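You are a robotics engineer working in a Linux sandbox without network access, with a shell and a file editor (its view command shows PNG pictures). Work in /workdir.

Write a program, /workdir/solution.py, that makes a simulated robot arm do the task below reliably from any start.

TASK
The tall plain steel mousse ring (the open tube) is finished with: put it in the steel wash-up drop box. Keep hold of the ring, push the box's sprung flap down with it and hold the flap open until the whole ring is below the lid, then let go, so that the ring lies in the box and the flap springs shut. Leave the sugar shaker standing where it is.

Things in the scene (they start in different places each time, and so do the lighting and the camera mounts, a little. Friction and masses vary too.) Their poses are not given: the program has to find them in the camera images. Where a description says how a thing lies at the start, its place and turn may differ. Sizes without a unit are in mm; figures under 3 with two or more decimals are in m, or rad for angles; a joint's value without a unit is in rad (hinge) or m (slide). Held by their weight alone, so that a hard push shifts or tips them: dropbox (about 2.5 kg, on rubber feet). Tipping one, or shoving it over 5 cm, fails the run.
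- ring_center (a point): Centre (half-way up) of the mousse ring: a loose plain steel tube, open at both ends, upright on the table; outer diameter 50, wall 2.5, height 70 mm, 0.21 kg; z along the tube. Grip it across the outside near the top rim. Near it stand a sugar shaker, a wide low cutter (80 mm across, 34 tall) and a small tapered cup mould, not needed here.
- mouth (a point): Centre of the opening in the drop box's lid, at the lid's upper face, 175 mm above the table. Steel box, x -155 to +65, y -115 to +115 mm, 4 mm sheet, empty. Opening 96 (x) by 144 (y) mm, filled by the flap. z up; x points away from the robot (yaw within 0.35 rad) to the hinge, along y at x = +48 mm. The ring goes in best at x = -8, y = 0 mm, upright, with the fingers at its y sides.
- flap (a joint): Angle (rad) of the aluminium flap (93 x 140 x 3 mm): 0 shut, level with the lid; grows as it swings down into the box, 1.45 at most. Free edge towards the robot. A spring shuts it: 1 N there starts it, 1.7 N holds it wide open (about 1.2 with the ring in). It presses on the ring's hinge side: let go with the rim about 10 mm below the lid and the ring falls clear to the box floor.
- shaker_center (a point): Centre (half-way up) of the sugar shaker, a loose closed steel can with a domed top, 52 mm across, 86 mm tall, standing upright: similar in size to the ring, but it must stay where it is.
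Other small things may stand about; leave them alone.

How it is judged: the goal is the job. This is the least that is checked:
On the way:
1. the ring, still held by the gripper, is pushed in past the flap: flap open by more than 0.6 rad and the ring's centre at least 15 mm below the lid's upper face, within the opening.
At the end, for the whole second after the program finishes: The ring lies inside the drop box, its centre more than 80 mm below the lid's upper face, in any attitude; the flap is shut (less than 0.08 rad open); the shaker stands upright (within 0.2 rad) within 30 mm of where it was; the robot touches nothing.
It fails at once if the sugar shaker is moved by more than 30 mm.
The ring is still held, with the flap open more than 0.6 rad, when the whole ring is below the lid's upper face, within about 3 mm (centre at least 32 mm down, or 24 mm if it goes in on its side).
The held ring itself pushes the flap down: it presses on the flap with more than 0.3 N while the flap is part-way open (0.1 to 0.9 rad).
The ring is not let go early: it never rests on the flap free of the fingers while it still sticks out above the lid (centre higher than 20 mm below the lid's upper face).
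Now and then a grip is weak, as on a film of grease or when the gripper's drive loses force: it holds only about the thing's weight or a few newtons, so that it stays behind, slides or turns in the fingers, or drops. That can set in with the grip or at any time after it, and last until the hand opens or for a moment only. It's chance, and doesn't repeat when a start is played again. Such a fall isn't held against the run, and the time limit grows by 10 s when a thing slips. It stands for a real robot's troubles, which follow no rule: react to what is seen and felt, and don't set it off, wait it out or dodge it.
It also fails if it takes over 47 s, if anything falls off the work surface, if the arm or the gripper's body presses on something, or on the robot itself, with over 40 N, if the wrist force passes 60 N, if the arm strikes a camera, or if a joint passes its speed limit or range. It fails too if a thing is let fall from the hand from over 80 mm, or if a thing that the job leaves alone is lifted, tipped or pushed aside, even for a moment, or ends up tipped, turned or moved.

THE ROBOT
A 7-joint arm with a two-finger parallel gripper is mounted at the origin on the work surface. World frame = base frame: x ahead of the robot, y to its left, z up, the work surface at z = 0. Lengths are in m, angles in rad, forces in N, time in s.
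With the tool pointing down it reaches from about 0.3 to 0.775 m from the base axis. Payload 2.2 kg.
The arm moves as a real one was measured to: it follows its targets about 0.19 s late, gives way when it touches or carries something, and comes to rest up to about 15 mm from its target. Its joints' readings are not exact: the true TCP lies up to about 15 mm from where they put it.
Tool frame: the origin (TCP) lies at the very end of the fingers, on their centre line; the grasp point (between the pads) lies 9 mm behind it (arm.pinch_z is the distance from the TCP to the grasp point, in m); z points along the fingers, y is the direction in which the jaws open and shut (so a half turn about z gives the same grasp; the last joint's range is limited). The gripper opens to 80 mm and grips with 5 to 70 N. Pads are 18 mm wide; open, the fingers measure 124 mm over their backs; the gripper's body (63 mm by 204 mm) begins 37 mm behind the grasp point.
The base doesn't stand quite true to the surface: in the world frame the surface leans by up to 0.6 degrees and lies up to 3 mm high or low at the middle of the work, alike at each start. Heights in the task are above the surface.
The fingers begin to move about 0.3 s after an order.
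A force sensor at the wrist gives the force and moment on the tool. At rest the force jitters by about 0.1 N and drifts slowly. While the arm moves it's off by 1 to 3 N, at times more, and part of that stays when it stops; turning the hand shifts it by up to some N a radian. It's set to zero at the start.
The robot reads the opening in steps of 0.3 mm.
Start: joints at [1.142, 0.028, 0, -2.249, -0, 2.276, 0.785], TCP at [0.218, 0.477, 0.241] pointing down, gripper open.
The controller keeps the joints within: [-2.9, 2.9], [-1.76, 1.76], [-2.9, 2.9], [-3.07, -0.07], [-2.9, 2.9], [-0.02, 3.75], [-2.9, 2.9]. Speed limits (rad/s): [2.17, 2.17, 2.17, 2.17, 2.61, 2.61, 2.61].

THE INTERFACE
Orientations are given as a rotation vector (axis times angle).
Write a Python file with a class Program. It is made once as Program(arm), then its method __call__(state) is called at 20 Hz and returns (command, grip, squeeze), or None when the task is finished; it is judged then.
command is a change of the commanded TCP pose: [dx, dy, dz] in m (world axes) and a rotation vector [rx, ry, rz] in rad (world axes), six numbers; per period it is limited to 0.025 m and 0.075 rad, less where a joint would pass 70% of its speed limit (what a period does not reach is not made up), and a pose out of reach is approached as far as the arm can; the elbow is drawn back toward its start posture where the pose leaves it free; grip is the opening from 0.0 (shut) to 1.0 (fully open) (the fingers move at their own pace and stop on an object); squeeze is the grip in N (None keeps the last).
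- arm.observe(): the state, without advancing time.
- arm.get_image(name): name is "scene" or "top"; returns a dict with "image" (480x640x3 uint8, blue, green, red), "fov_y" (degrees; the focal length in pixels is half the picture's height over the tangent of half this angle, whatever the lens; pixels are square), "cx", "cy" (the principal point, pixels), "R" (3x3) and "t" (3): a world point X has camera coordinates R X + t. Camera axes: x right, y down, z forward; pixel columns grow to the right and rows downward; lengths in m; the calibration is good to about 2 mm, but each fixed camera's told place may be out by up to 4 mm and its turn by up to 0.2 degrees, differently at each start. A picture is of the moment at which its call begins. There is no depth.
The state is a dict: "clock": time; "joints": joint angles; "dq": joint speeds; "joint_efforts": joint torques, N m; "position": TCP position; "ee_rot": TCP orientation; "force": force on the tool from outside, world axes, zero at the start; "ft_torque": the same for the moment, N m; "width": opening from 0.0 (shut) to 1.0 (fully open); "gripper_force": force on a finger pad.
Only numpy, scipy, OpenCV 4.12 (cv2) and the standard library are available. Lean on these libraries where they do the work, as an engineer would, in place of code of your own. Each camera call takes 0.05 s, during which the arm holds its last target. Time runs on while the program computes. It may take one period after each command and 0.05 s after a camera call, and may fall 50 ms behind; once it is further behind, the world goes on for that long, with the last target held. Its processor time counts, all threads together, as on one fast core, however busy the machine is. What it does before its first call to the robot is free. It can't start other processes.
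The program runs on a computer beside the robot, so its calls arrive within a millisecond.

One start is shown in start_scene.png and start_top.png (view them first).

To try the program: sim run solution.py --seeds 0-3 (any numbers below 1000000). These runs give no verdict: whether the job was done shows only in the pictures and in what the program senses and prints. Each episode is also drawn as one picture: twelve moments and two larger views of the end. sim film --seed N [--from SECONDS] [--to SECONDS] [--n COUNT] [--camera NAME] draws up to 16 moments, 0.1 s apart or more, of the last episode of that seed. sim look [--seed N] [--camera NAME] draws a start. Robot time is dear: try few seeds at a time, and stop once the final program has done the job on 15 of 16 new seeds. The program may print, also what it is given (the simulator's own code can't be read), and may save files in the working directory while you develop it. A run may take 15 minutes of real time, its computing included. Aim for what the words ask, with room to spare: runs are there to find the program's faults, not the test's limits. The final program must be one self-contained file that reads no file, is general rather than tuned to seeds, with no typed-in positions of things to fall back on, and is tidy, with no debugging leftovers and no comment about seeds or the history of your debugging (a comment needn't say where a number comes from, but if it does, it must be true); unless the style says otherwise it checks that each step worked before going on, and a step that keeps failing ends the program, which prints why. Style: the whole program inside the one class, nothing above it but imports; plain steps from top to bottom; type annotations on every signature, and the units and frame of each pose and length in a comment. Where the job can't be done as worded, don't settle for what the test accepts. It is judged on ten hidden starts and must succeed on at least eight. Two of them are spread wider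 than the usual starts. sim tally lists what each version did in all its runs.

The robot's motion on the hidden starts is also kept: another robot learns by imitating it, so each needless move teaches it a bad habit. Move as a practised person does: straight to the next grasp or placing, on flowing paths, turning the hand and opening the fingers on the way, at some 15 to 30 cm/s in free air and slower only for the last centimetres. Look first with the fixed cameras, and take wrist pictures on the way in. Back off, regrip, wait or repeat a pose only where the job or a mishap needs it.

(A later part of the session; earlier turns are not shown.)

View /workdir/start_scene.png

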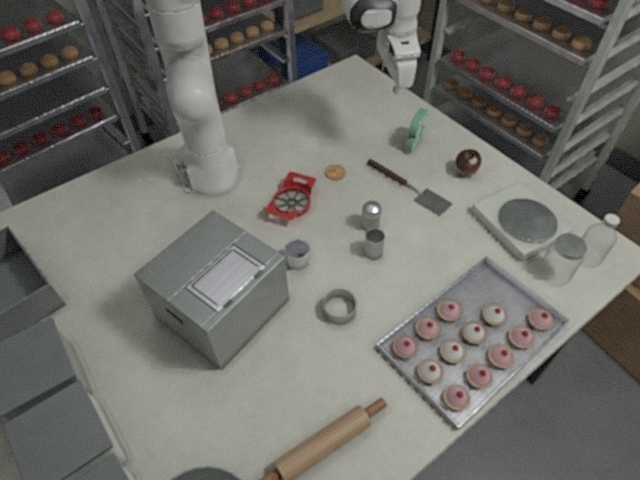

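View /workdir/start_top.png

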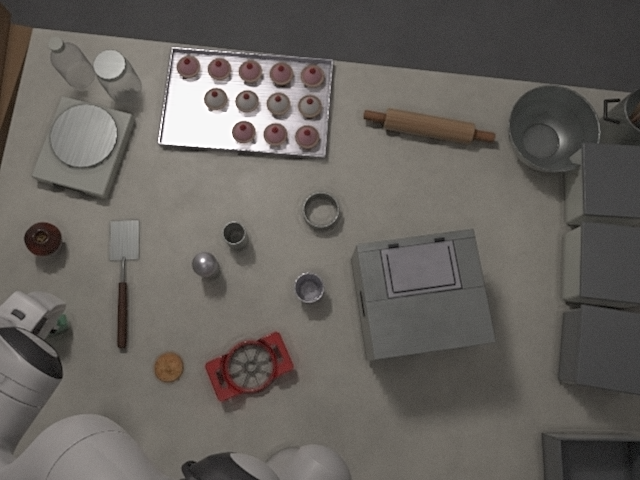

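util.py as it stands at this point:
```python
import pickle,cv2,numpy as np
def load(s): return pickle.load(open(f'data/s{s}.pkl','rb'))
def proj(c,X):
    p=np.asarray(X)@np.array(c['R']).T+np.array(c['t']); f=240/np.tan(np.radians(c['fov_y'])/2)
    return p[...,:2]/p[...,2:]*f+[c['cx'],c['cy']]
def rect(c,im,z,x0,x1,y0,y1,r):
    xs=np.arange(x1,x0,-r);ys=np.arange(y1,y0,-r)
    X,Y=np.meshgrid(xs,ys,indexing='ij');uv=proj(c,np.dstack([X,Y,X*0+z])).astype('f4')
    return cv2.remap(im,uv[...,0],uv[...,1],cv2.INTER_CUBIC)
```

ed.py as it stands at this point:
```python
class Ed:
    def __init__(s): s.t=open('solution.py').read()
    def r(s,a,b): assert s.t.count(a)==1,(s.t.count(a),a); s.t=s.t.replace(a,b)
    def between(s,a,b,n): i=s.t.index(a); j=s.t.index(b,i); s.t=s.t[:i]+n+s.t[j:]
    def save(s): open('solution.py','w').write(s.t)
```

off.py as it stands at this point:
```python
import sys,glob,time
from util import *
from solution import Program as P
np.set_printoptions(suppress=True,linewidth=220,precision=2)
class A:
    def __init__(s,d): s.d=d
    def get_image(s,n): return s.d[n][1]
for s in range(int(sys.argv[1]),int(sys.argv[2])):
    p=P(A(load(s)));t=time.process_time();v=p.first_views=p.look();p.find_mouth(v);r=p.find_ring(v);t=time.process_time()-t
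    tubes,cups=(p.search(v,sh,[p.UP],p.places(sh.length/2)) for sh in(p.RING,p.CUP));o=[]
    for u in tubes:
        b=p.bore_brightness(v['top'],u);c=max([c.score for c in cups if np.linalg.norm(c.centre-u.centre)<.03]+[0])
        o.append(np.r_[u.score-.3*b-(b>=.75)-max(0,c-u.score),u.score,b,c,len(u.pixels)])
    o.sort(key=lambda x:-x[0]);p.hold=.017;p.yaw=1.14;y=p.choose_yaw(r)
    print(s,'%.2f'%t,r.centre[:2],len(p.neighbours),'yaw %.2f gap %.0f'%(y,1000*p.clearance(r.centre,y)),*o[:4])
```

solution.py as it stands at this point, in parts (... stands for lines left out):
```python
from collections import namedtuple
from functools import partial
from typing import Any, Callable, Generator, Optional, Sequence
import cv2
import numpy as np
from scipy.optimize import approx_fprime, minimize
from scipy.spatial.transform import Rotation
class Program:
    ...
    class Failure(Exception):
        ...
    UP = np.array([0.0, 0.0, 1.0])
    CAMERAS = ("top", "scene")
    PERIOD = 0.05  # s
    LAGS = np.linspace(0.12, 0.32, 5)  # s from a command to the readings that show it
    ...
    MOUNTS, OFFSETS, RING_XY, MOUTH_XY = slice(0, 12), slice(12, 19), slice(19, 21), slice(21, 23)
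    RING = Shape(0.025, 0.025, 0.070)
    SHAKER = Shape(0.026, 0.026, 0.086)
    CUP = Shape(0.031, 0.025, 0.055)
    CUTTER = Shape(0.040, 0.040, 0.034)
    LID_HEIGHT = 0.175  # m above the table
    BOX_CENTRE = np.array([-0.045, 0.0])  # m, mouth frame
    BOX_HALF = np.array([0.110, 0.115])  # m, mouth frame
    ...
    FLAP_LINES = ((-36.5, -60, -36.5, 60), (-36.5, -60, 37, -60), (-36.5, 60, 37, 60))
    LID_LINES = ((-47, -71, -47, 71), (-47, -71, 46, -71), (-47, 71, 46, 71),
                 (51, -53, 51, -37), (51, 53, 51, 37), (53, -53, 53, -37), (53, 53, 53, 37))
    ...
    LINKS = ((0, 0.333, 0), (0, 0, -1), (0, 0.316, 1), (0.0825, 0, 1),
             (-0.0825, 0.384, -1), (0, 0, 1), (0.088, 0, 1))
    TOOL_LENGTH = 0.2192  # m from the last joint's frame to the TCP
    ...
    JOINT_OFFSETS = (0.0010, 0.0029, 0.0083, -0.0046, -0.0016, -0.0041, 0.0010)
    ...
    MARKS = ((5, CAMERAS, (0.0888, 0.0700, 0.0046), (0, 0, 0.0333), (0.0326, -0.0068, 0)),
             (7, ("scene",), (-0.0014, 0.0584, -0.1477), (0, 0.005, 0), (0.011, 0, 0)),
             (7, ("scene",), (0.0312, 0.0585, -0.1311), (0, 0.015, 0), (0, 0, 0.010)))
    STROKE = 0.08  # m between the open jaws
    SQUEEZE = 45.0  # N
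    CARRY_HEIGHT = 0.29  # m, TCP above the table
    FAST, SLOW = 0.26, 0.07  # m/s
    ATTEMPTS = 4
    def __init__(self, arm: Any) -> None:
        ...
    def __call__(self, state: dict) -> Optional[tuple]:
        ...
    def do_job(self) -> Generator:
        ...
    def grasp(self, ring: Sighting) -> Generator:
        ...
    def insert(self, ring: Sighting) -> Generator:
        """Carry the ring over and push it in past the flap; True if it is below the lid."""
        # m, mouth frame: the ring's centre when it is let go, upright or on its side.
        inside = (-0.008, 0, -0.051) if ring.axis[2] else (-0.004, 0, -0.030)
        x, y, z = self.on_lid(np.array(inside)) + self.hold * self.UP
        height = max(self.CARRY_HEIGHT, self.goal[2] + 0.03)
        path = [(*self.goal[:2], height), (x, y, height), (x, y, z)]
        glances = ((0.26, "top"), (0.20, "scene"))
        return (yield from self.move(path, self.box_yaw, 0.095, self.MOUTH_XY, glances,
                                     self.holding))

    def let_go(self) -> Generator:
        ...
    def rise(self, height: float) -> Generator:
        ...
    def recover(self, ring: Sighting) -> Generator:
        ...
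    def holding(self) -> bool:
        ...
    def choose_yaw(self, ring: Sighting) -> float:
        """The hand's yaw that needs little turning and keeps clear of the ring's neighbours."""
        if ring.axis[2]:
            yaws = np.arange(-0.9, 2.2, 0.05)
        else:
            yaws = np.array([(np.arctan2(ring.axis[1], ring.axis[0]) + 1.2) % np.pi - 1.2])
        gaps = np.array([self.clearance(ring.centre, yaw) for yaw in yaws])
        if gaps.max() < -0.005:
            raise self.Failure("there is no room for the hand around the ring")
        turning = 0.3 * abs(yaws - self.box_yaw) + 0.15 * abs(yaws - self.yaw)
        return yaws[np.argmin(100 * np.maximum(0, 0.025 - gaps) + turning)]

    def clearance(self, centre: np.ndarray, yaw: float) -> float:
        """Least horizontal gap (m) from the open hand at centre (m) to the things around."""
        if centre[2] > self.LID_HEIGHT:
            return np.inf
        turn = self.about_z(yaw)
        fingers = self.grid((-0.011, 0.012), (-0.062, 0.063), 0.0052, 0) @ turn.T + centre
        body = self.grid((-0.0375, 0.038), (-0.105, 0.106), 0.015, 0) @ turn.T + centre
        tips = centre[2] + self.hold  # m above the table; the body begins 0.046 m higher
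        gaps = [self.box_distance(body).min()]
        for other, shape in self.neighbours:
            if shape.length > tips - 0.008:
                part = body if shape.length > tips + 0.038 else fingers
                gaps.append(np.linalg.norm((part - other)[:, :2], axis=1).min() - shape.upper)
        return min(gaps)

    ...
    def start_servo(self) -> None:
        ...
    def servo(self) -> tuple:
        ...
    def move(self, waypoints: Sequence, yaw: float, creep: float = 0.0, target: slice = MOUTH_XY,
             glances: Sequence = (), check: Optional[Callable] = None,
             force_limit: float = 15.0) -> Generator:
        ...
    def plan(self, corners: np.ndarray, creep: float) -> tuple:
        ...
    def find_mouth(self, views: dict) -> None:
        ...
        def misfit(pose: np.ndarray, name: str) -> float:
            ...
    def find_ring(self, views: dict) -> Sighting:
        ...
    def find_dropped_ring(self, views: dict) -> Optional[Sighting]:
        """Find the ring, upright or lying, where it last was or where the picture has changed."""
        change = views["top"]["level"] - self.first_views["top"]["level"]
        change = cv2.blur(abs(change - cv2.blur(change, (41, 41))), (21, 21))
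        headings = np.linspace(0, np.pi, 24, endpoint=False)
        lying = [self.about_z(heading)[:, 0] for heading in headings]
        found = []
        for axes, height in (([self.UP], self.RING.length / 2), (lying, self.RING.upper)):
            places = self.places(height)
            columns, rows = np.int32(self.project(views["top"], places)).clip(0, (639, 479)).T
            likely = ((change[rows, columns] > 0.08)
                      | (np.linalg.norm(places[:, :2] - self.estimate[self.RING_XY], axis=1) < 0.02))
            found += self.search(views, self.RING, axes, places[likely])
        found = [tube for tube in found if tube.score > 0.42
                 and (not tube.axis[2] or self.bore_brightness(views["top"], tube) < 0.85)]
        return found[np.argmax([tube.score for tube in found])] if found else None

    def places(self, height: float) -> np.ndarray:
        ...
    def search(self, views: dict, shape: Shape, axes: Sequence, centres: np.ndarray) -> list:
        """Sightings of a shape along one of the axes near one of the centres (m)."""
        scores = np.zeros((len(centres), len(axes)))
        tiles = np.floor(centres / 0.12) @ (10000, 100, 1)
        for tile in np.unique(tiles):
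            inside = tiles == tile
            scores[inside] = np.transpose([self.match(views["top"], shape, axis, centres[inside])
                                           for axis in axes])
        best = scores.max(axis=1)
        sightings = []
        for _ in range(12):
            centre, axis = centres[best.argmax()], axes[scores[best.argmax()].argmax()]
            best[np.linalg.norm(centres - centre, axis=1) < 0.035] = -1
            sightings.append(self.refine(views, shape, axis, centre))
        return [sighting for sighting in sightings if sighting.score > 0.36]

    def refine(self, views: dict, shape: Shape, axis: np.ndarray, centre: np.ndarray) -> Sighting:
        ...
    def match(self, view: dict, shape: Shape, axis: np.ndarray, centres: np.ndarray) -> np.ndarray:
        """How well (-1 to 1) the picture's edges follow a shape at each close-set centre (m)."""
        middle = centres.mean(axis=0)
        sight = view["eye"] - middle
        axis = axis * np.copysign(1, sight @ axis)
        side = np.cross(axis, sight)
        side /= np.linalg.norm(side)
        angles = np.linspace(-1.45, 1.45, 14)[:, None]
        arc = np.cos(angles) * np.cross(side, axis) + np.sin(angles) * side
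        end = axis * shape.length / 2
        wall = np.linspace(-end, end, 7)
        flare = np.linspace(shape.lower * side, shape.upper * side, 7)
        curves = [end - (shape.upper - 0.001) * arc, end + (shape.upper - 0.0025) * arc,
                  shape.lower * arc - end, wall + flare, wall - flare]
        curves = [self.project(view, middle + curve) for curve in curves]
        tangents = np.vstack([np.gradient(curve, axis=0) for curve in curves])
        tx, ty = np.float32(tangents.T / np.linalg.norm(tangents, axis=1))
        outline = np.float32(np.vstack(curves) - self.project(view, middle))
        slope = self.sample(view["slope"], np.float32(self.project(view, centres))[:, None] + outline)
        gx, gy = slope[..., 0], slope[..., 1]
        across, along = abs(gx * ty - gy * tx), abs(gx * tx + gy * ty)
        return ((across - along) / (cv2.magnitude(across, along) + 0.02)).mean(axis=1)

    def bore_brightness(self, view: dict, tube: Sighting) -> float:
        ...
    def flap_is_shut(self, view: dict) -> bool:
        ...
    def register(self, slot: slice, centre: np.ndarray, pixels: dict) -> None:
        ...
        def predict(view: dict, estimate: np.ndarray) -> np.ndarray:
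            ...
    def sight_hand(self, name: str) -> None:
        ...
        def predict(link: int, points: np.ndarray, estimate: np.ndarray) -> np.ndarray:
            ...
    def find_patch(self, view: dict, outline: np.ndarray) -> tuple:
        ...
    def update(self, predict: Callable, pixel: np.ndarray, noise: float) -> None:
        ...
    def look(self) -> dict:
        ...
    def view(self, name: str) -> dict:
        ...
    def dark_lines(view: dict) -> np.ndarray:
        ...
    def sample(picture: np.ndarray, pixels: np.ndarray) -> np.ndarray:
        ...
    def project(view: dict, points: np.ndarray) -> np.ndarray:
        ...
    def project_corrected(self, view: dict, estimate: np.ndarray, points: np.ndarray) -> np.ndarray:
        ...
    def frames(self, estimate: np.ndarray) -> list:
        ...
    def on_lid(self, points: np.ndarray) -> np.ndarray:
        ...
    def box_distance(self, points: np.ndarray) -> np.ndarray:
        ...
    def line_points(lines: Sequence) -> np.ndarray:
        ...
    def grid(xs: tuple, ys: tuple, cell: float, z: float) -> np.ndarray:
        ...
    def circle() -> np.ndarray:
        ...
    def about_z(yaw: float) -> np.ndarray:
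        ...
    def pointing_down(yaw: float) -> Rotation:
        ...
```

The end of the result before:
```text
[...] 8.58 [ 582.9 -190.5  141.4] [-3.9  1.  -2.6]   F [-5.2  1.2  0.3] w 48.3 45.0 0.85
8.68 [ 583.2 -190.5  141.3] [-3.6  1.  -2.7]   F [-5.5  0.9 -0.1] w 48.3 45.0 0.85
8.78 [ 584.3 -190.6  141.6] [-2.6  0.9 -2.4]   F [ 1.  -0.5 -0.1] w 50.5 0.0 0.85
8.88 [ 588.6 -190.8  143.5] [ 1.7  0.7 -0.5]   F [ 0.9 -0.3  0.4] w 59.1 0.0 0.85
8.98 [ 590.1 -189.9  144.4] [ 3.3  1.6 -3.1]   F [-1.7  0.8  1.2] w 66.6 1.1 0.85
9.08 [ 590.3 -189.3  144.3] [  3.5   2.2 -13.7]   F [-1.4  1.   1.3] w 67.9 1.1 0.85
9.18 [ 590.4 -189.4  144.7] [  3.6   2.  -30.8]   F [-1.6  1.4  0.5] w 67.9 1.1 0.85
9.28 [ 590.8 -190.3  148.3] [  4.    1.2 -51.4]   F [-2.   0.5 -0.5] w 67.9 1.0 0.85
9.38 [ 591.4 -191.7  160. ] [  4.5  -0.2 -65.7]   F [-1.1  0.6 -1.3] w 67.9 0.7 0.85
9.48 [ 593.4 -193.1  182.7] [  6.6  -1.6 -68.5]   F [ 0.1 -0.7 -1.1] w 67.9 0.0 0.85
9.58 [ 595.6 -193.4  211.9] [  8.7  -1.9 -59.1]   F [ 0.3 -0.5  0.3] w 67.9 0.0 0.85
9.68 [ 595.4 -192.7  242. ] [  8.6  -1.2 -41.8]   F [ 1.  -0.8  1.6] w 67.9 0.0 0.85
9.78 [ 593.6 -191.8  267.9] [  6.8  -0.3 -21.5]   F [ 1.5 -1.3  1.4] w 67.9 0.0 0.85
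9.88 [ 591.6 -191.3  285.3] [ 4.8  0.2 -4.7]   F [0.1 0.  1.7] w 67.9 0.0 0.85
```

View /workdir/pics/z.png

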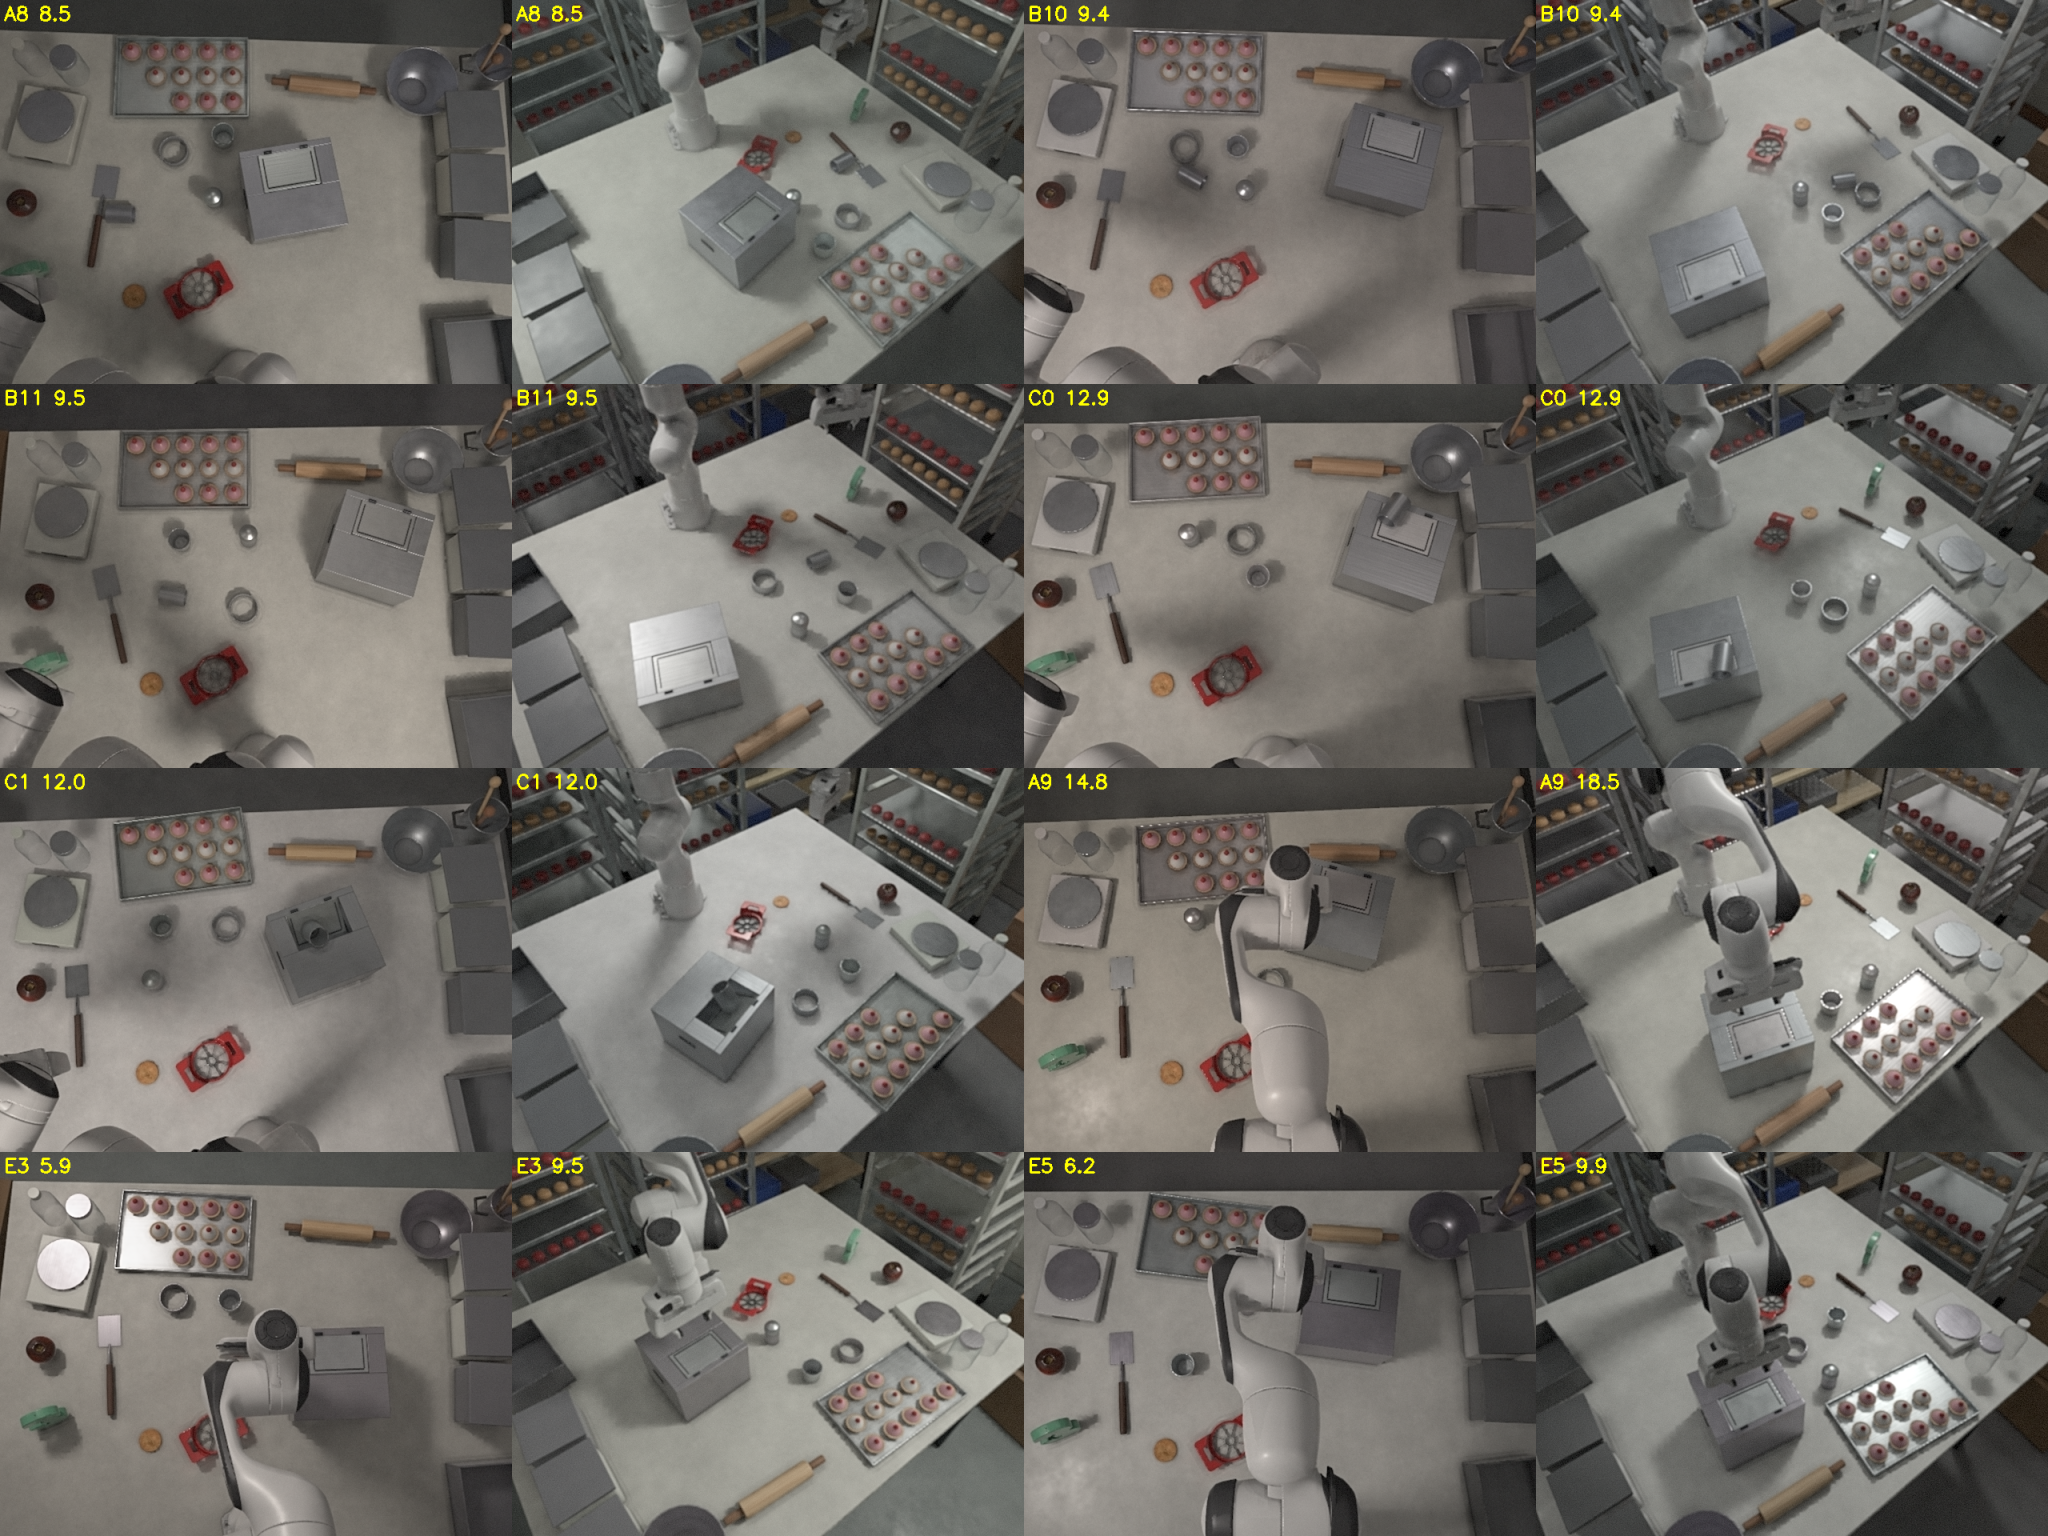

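```bash
cd /workdir; cat > off2.py <<'E'
import sys
from util import *
from solution import Program as P
np.set_printoptions(suppress=True,linewidth=220,precision=3)
class A:
    def get_image(s,n): return s.d[n]
for n in sys.argv[1:]:
    log,pics,notes=pickle.load(open(f'data/{n}.pkl','rb'));a=A();p=P(a);a.d={'top':pics[0][2],'scene':pics[1][2]}
    v=p.first_views=p.look();p.find_mouth(v);r=p.find_ring(v);p.estimate=log[-1]['est'];print(n,r.centre)
    S=p.search;allf=[]
    def search(*a): f=S(*a);allf.extend(f);return f
    p.search=search
    for i in range(2,len(pics)-1):
        if pics[i][2]['name']=='top' and pics[i+1][0]['clock']==pics[i][0]['clock']:
            a.d={'top':pics[i][2],'scene':pics[i+1][2]};allf.clear();r=p.find_dropped_ring(p.look())
            print('  %.2f'%pics[i][0]['clock'],r and (round(float(r.score),2),r.centre,r.axis),np.sort([f.score for f in allf])[::-1])
E
python3 off2.py A8 A9 B10 B11 C0 C1
```

```text
A8 [0.421 0.267 0.035]
  7.46 None []
  7.72 None []
  7.99 None []
  8.24 None []
  8.49 None []
A9 [0.428 0.138 0.035]
  8.21 (0.48, array([0.448, 0.232, 0.025]), array([0.131, 0.991, 0.   ])) [0.48]
  8.48 (0.47, array([0.448, 0.232, 0.025]), array([0.131, 0.991, 0.   ])) [0.47]
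B10 [0.416 0.278 0.035]
  8.39 None []
  8.62 None []
  8.87 None []
  9.12 None []
  9.39 None []
B11 [0.358 0.262 0.035]
  8.45 (0.42, array([0.433, 0.236, 0.025]), array([0., 1., 0.])) [0.422]
  8.69 None [0.414]
  8.94 None [0.391]
  9.21 (0.42, array([0.434, 0.236, 0.025]), array([0.131, 0.991, 0.   ])) [0.421]
  9.48 None [0.389]
C0 [0.46  0.167 0.035]
  11.69 None [0.408]
  11.99 None []
  12.27 None []
  12.55 None []
  12.86 None [0.407]
C1 [0.462 0.161 0.035]
  10.69 None []
  11.03 None []
  11.37 None []
  11.68 None []
  12.02 None []
```

```bash
cd /workdir; python3 - <<'E'
from util import *
T=[]
for n,p in (('A8',(.42,.42,.025)),('A9',(.448,.232,.025)),('B10',(.5,.23,.025)),('B11',(.433,.236,.025)),('C0',(.62,-.29,.2)),('C1',(.51,-.15,.18))):
    log,pics,notes=pickle.load(open(f'data/{n}.pkl','rb'))
    I=[i for i in range(2,len(pics)-1) if pics[i][2]['name']=='top' and pics[i+1][0]['clock']==pics[i][0]['clock']]
    row=[]
    for j in (I[0],I[-1],I[0]+1,I[-1]+1):
        c=pics[j][2];u=proj(c,np.array(p)).astype(int)-40;M=np.array([[4,0,-4*u[0]],[0,4,-4*u[1]]],float)
        row.append(cv2.convertScaleAbs(cv2.warpAffine(c['image'],M,(320,320),flags=2),alpha=1.4))
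        if j>=I[-1]: row.append(cv2.warpAffine(np.uint8(np.clip(128+200*np.log((c['image']+8.)/(pics[j-I[-1]][2]['image']+8.)),0,255)),M,(320,320),flags=2))
    T.append(np.hstack(row))
cv2.imwrite('pics/z.png',np.vstack(T))
E
```

View /workdir/pics/z.png

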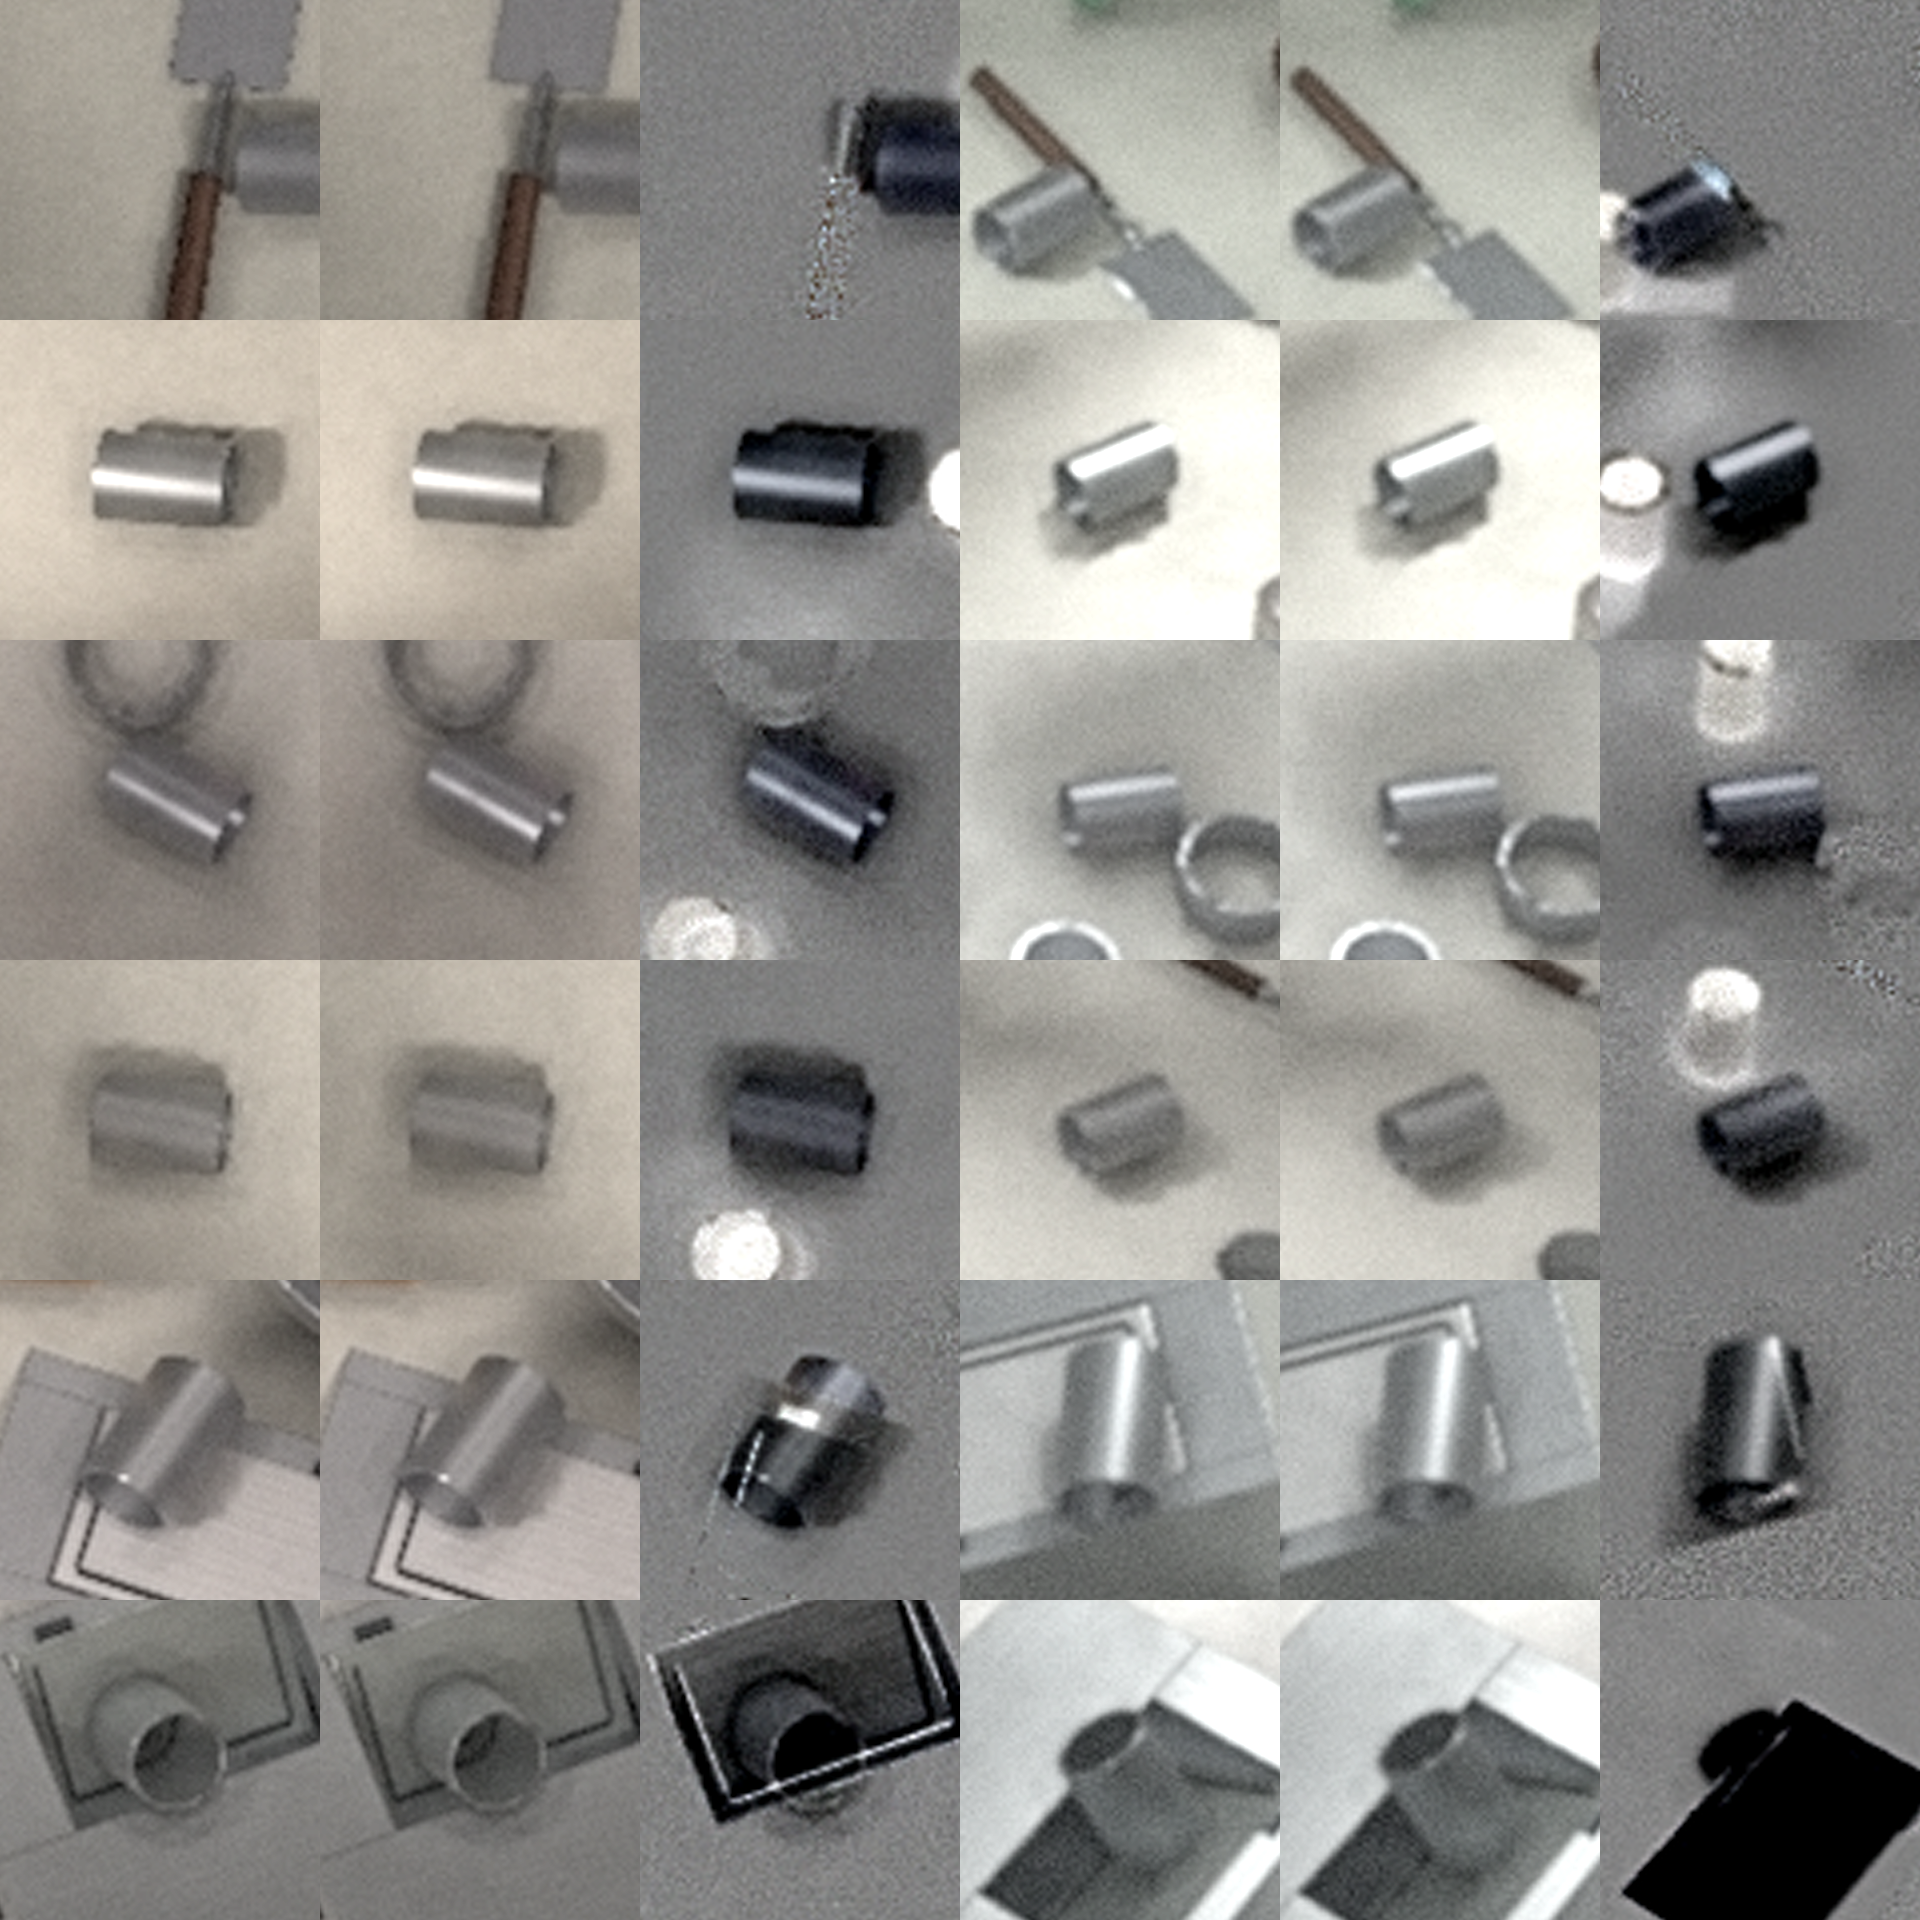

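```bash
cd /workdir; python3 - <<'E'
from ed import *
e=Ed()
e.r('''        tx, ty = np.float32(tangents.T / np.linalg.norm(tangents, axis=1))
''','''        lengths = np.float32(np.linalg.norm(tangents, axis=1))
        tx, ty = np.float32(tangents.T / lengths)
''')
e.r('''        return ((across - along) / (cv2.magnitude(across, along) + 0.02)).mean(axis=1)''','''        fits = (across - along) / (cv2.magnitude(across, along) + 0.02)
        return np.average(fits, axis=1, weights=lengths)''')
e.r('sighting.score > 0.36]','sighting.score > 0.2]');e.r('tube.score > 0.42','tube.score > 0.2')
e.r('-0.051)','-0.048)');e.r('(-0.004, 0, -0.030)','(-0.005, 0, -0.027)')
e.between('        tips = centre','        return min(gaps)','''        tips = centre[2] + self.hold  # m above the table
        gaps = [self.box_distance(body).min()]
        for other, shape in self.neighbours:
            for part, underside in ((fingers, tips), (body, tips + 0.04)):
                beside = np.linalg.norm((part - other)[:, :2], axis=1).min() - shape.upper
                gaps.append(max(beside, underside - shape.length))
''')
e.r('Least horizontal gap','Least gap');e.r('0.025 - gaps','0.02 - gaps')
e.save()
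E
python3 off2.py A8 A9 B10 B11 C0 C1; sed -i 's/sighting.score > 0.2\]/sighting.score > 0.33]/' solution.py; python3 off.py 0 24
```

```text
A8 [0.421 0.267 0.035]
  7.46 (0.44, array([0.421, 0.337, 0.025]), array([0., 1., 0.])) [0.444 0.268 0.25  0.213]
  7.72 (0.43, array([0.422, 0.337, 0.025]), array([0., 1., 0.])) [0.43  0.234 0.215]
  7.99 (0.44, array([0.42 , 0.337, 0.025]), array([0., 1., 0.])) [0.44  0.252 0.23  0.224]
  8.24 (0.46, array([0.421, 0.338, 0.025]), array([0., 1., 0.])) [0.457 0.245 0.241 0.208]
  8.49 (0.44, array([0.424, 0.337, 0.025]), array([0., 1., 0.])) [0.436 0.245 0.238 0.2  ]
A9 [0.428 0.137 0.035]
  8.21 (0.49, array([0.449, 0.231, 0.025]), array([0.131, 0.991, 0.   ])) [0.492 0.324 0.272 0.255 0.237 0.222 0.212]
  8.48 (0.49, array([0.449, 0.231, 0.025]), array([0.131, 0.991, 0.   ])) [0.495 0.361 0.331 0.268 0.224 0.222 0.207]
B10 [0.416 0.278 0.035]
  8.39 (0.35, array([0.498, 0.225, 0.025]), array([0.5  , 0.866, 0.   ])) [0.346 0.212]
  8.62 (0.35, array([0.498, 0.225, 0.025]), array([0.5  , 0.866, 0.   ])) [0.346 0.221 0.207]
  8.87 (0.34, array([0.498, 0.223, 0.025]), array([0.5  , 0.866, 0.   ])) [0.336 0.251]
  9.12 (0.35, array([0.499, 0.226, 0.025]), array([0.5  , 0.866, 0.   ])) [0.353 0.258 0.207]
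  9.39 (0.36, array([0.498, 0.225, 0.025]), array([0.5  , 0.866, 0.   ])) [0.357 0.245 0.226 0.201]
B11 [0.358 0.262 0.035]
  8.45 (0.44, array([0.44 , 0.235, 0.025]), array([0.131, 0.991, 0.   ])) [0.438 0.273 0.255 0.222 0.211 0.208]
  8.69 (0.44, array([0.426, 0.236, 0.025]), array([0.131, 0.991, 0.   ])) [0.44  0.284 0.274 0.25  0.241 0.231 0.228 0.206]
  8.94 (0.42, array([0.44 , 0.235, 0.025]), array([0.131, 0.991, 0.   ])) [0.421 0.289 0.219 0.212]
  9.21 (0.42, array([0.44 , 0.236, 0.025]), array([0.131, 0.991, 0.   ])) [0.416 0.389 0.284 0.236 0.223 0.218]
  9.48 (0.44, array([0.439, 0.235, 0.025]), array([0.131, 0.991, 0.   ])) [0.435 0.268 0.26  0.224 0.219 0.214]
C0 [0.46  0.167 0.035]
  11.69 (0.4, array([ 0.612, -0.296,  0.2  ]), array([-0.793,  0.609,  0.   ])) [0.402 0.344 0.263 0.258 0.243 0.241 0.202]
  11.99 (0.4, array([ 0.612, -0.296,  0.2  ]), array([-0.793,  0.609,  0.   ])) [0.399 0.331 0.286 0.273 0.264 0.233 0.205 0.201]
  12.27 (0.39, array([ 0.612, -0.295,  0.2  ]), array([-0.793,  0.609,  0.   ])) [0.39  0.329 0.284 0.26  0.243 0.221 0.209]
  12.55 (0.39, array([ 0.612, -0.296,  0.2  ]), array([-0.793,  0.609,  0.   ])) [0.386 0.321 0.287 0.266 0.251 0.222 0.221 0.203]
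  12.86 (0.39, array([ 0.612, -0.295,  0.2  ]), array([-0.793,  0.609,  0.   ])) [0.392 0.342 0.275 0.26  0.242 0.231 0.229]
C1 [0.462 0.161 0.035]
  10.69 (0.29, array([ 0.555, -0.211,  0.2  ]), array([0.966, 0.259, 0.   ])) [0.293 0.262 0.222 0.215 0.214 0.213 0.203]
  11.03 (0.28, array([ 0.584, -0.224,  0.2  ]), array([0.966, 0.259, 0.   ])) [0.281 0.268 0.251 0.243 0.236 0.221 0.211]
  11.37 (0.3, array([ 0.552, -0.211,  0.2  ]), array([0.966, 0.259, 0.   ])) [0.304 0.276 0.269 0.233 0.201]
  11.68 (0.28, array([ 0.55 , -0.232,  0.2  ]), array([0.924, 0.383, 0.   ])) [0.277 0.273 0.27  0.258 0.226 0.226 0.217]
  12.02 (0.29, array([ 0.555, -0.211,  0.2  ]), array([0.966, 0.259, 0.   ])) [0.293 0.266 0.266 0.248 0.235 0.207 0.203]
0 0.50 [0.46 0.17] 13 yaw -0.35 gap 37 [0.47 0.6  0.45 0.44 2.  ] [0.3  0.53 0.68 0.55 2.  ] [-0.73  0.57  1.01  0.44  2.  ] [-1.1   0.33  1.13  0.43  2.  ]
1 0.53 [0.46 0.16] 5 yaw 0.95 gap 20 [0.48 0.63 0.51 0.43 2.  ] [0.19 0.46 0.58 0.57 2.  ] [-0.83  0.44  0.9   0.39  2.  ]
2 0.52 [0.63 0.02] 11 yaw -0.25 gap 37 [0.56 0.68 0.39 0.36 2.  ] [0.2  0.51 0.47 0.67 2.  ] [-0.72  0.55  0.92  0.44  2.  ]
3 0.52 [0.39 0.29] 9 yaw 0.05 gap 73 [0.52 0.65 0.41 0.35 2.  ] [0.19 0.48 0.49 0.62 2.  ] [-0.74  0.55  0.98  0.41  2.  ] [-0.95  0.33  0.94  0.    2.  ]
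4 0.54 [ 0.61 -0.02] 8 yaw 0.50 gap 21 [0.56 0.69 0.41 0.4  2.  ] [-0.85  0.44  0.94  0.38  2.  ] [-0.88  0.41  0.76  0.46  2.  ] [-1.01  0.34  1.09  0.35  2.  ]
5 0.48 [0.59 0.24] 14 yaw -0.15 gap 35 [0.53 0.63 0.33 0.39 2.  ] [0.17 0.46 0.65 0.55 2.  ] [-0.66  0.62  0.95  0.47  2.  ] [-0.93  0.37  0.95  0.4   2.  ]
6 0.58 [0.56 0.14] 5 yaw 0.55 gap 20 [0.44 0.62 0.58 0.41 2.  ] [0.12 0.43 0.7  0.53 2.  ] [-0.76  0.51  0.91  0.41  2.  ]
7 0.55 [ 0.51 -0.01] 9 yaw 1.00 gap 24 [0.52 0.62 0.35 0.4  2.  ] [0.22 0.36 0.45 0.34 2.  ] [0.13 0.37 0.73 0.4  2.  ] [0.11 0.34 0.67 0.36 2.  ]
8 0.54 [0.42 0.27] 6 yaw 0.20 gap 43 [0.54 0.65 0.38 0.42 2.  ] [-1.03  0.36  1.3   0.36  1.  ]
9 0.54 [0.43 0.14] 12 yaw -0.60 gap 20 [0.47 0.6  0.43 0.41 2.  ] [0.23 0.51 0.54 0.63 2.  ] [0.14 0.35 0.7  0.   2.  ] [-0.75  0.59  1.13  0.45  2.  ]
10 0.48 [0.42 0.28] 7 yaw -0.25 gap 68 [0.4  0.58 0.62 0.36 2.  ] [0.21 0.48 0.66 0.56 2.  ] [-0.76  0.56  1.05  0.49  2.  ]
11 0.51 [0.36 0.26] 6 yaw -0.30 gap 74 [0.42 0.56 0.48 0.35 2.  ] [0.04 0.44 0.57 0.66 2.  ] [-0.7   0.56  0.86  0.44  2.  ]
12 0.56 [0.57 0.33] 7 yaw 0.20 gap 21 [0.52 0.64 0.39 0.39 2.  ] [0.21 0.44 0.6  0.5  2.  ] [-0.86  0.49  1.16  0.38  2.  ]
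13 0.54 [ 0.62 -0.  ] 12 yaw 0.15 gap 24 [0.45 0.6  0.49 0.36 2.  ] [0.17 0.48 0.66 0.58 2.  ] [-0.81  0.53  1.14  0.4   2.  ] [-0.94  0.34  0.93  0.    2.  ]
14 0.55 [0.41 0.3 ] 8 yaw 0.25 gap 103 [0.61 0.72 0.35 0.45 2.  ] [0.1  0.43 0.43 0.64 2.  ] [-0.77  0.52  0.99  0.42  2.  ] [-0.92  0.33  0.83  0.    2.  ]
15 0.55 [ 0.54 -0.05] 5 yaw -0.30 gap 34 [0.43 0.57 0.46 0.42 2.  ] [-0.07  0.35  0.71  0.57  2.  ] [-0.71  0.55  0.9   0.47  2.  ]
16 0.47 [0.51 0.22] 6 yaw -0.10 gap 37 [0.53 0.65 0.4  0.37 2.  ] [0.   0.38 0.6  0.57 2.  ] [-0.67  0.6   0.91  0.5   2.  ]
17 0.49 [0.43 0.2 ] 5 yaw -0.10 gap 36 [0.41 0.56 0.5  0.42 2.  ] [0.23 0.49 0.6  0.57 2.  ] [-0.71  0.57  0.93  0.46  2.  ]
18 0.48 [0.44 0.18] 6 yaw 0.95 gap 20 [0.56 0.68 0.41 0.4  2.  ] [0.12 0.37 0.64 0.42 2.  ] [-0.63  0.63  0.86  0.46  2.  ]
19 0.50 [0.47 0.06] 6 yaw -0.35 gap 24 [0.45 0.6  0.49 0.38 2.  ] [-0.81  0.52  1.12  0.43  2.  ] [-0.92  0.41  0.84  0.49  2.  ]
20 0.52 [0.48 0.28] 8 yaw 0.05 gap 37 [0.55 0.66 0.39 0.37 2.  ] [0.2  0.52 0.59 0.66 2.  ] [-0.75  0.52  0.9   0.36  2.  ] [-0.96  0.36  1.09  0.36  2.  ]
21 0.55 [0.43 0.15] 12 yaw -0.30 gap 24 [0.44 0.59 0.53 0.39 2.  ] [0.21 0.37 0.46 0.41 2.  ] [0.11 0.36 0.68 0.4  2.  ] [0.04 0.45 0.65 0.67 2.  ]
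22 0.56 [0.45 0.12] 9 yaw 0.70 gap 20 [0.49 0.6  0.38 0.37 2.  ] [0.21 0.35 0.46 0.   2.  ] [0.04 0.43 0.65 0.62 2.  ] [-0.77  0.51  0.94  0.39  2.  ]
23 0.55 [0.48 0.22] 7 yaw 0.35 gap 21 [0.57 0.68 0.37 0.51 2.  ] [0.05 0.36 0.67 0.46 2.  ] [-0.8   0.51  1.05  0.49  2.  ]
```

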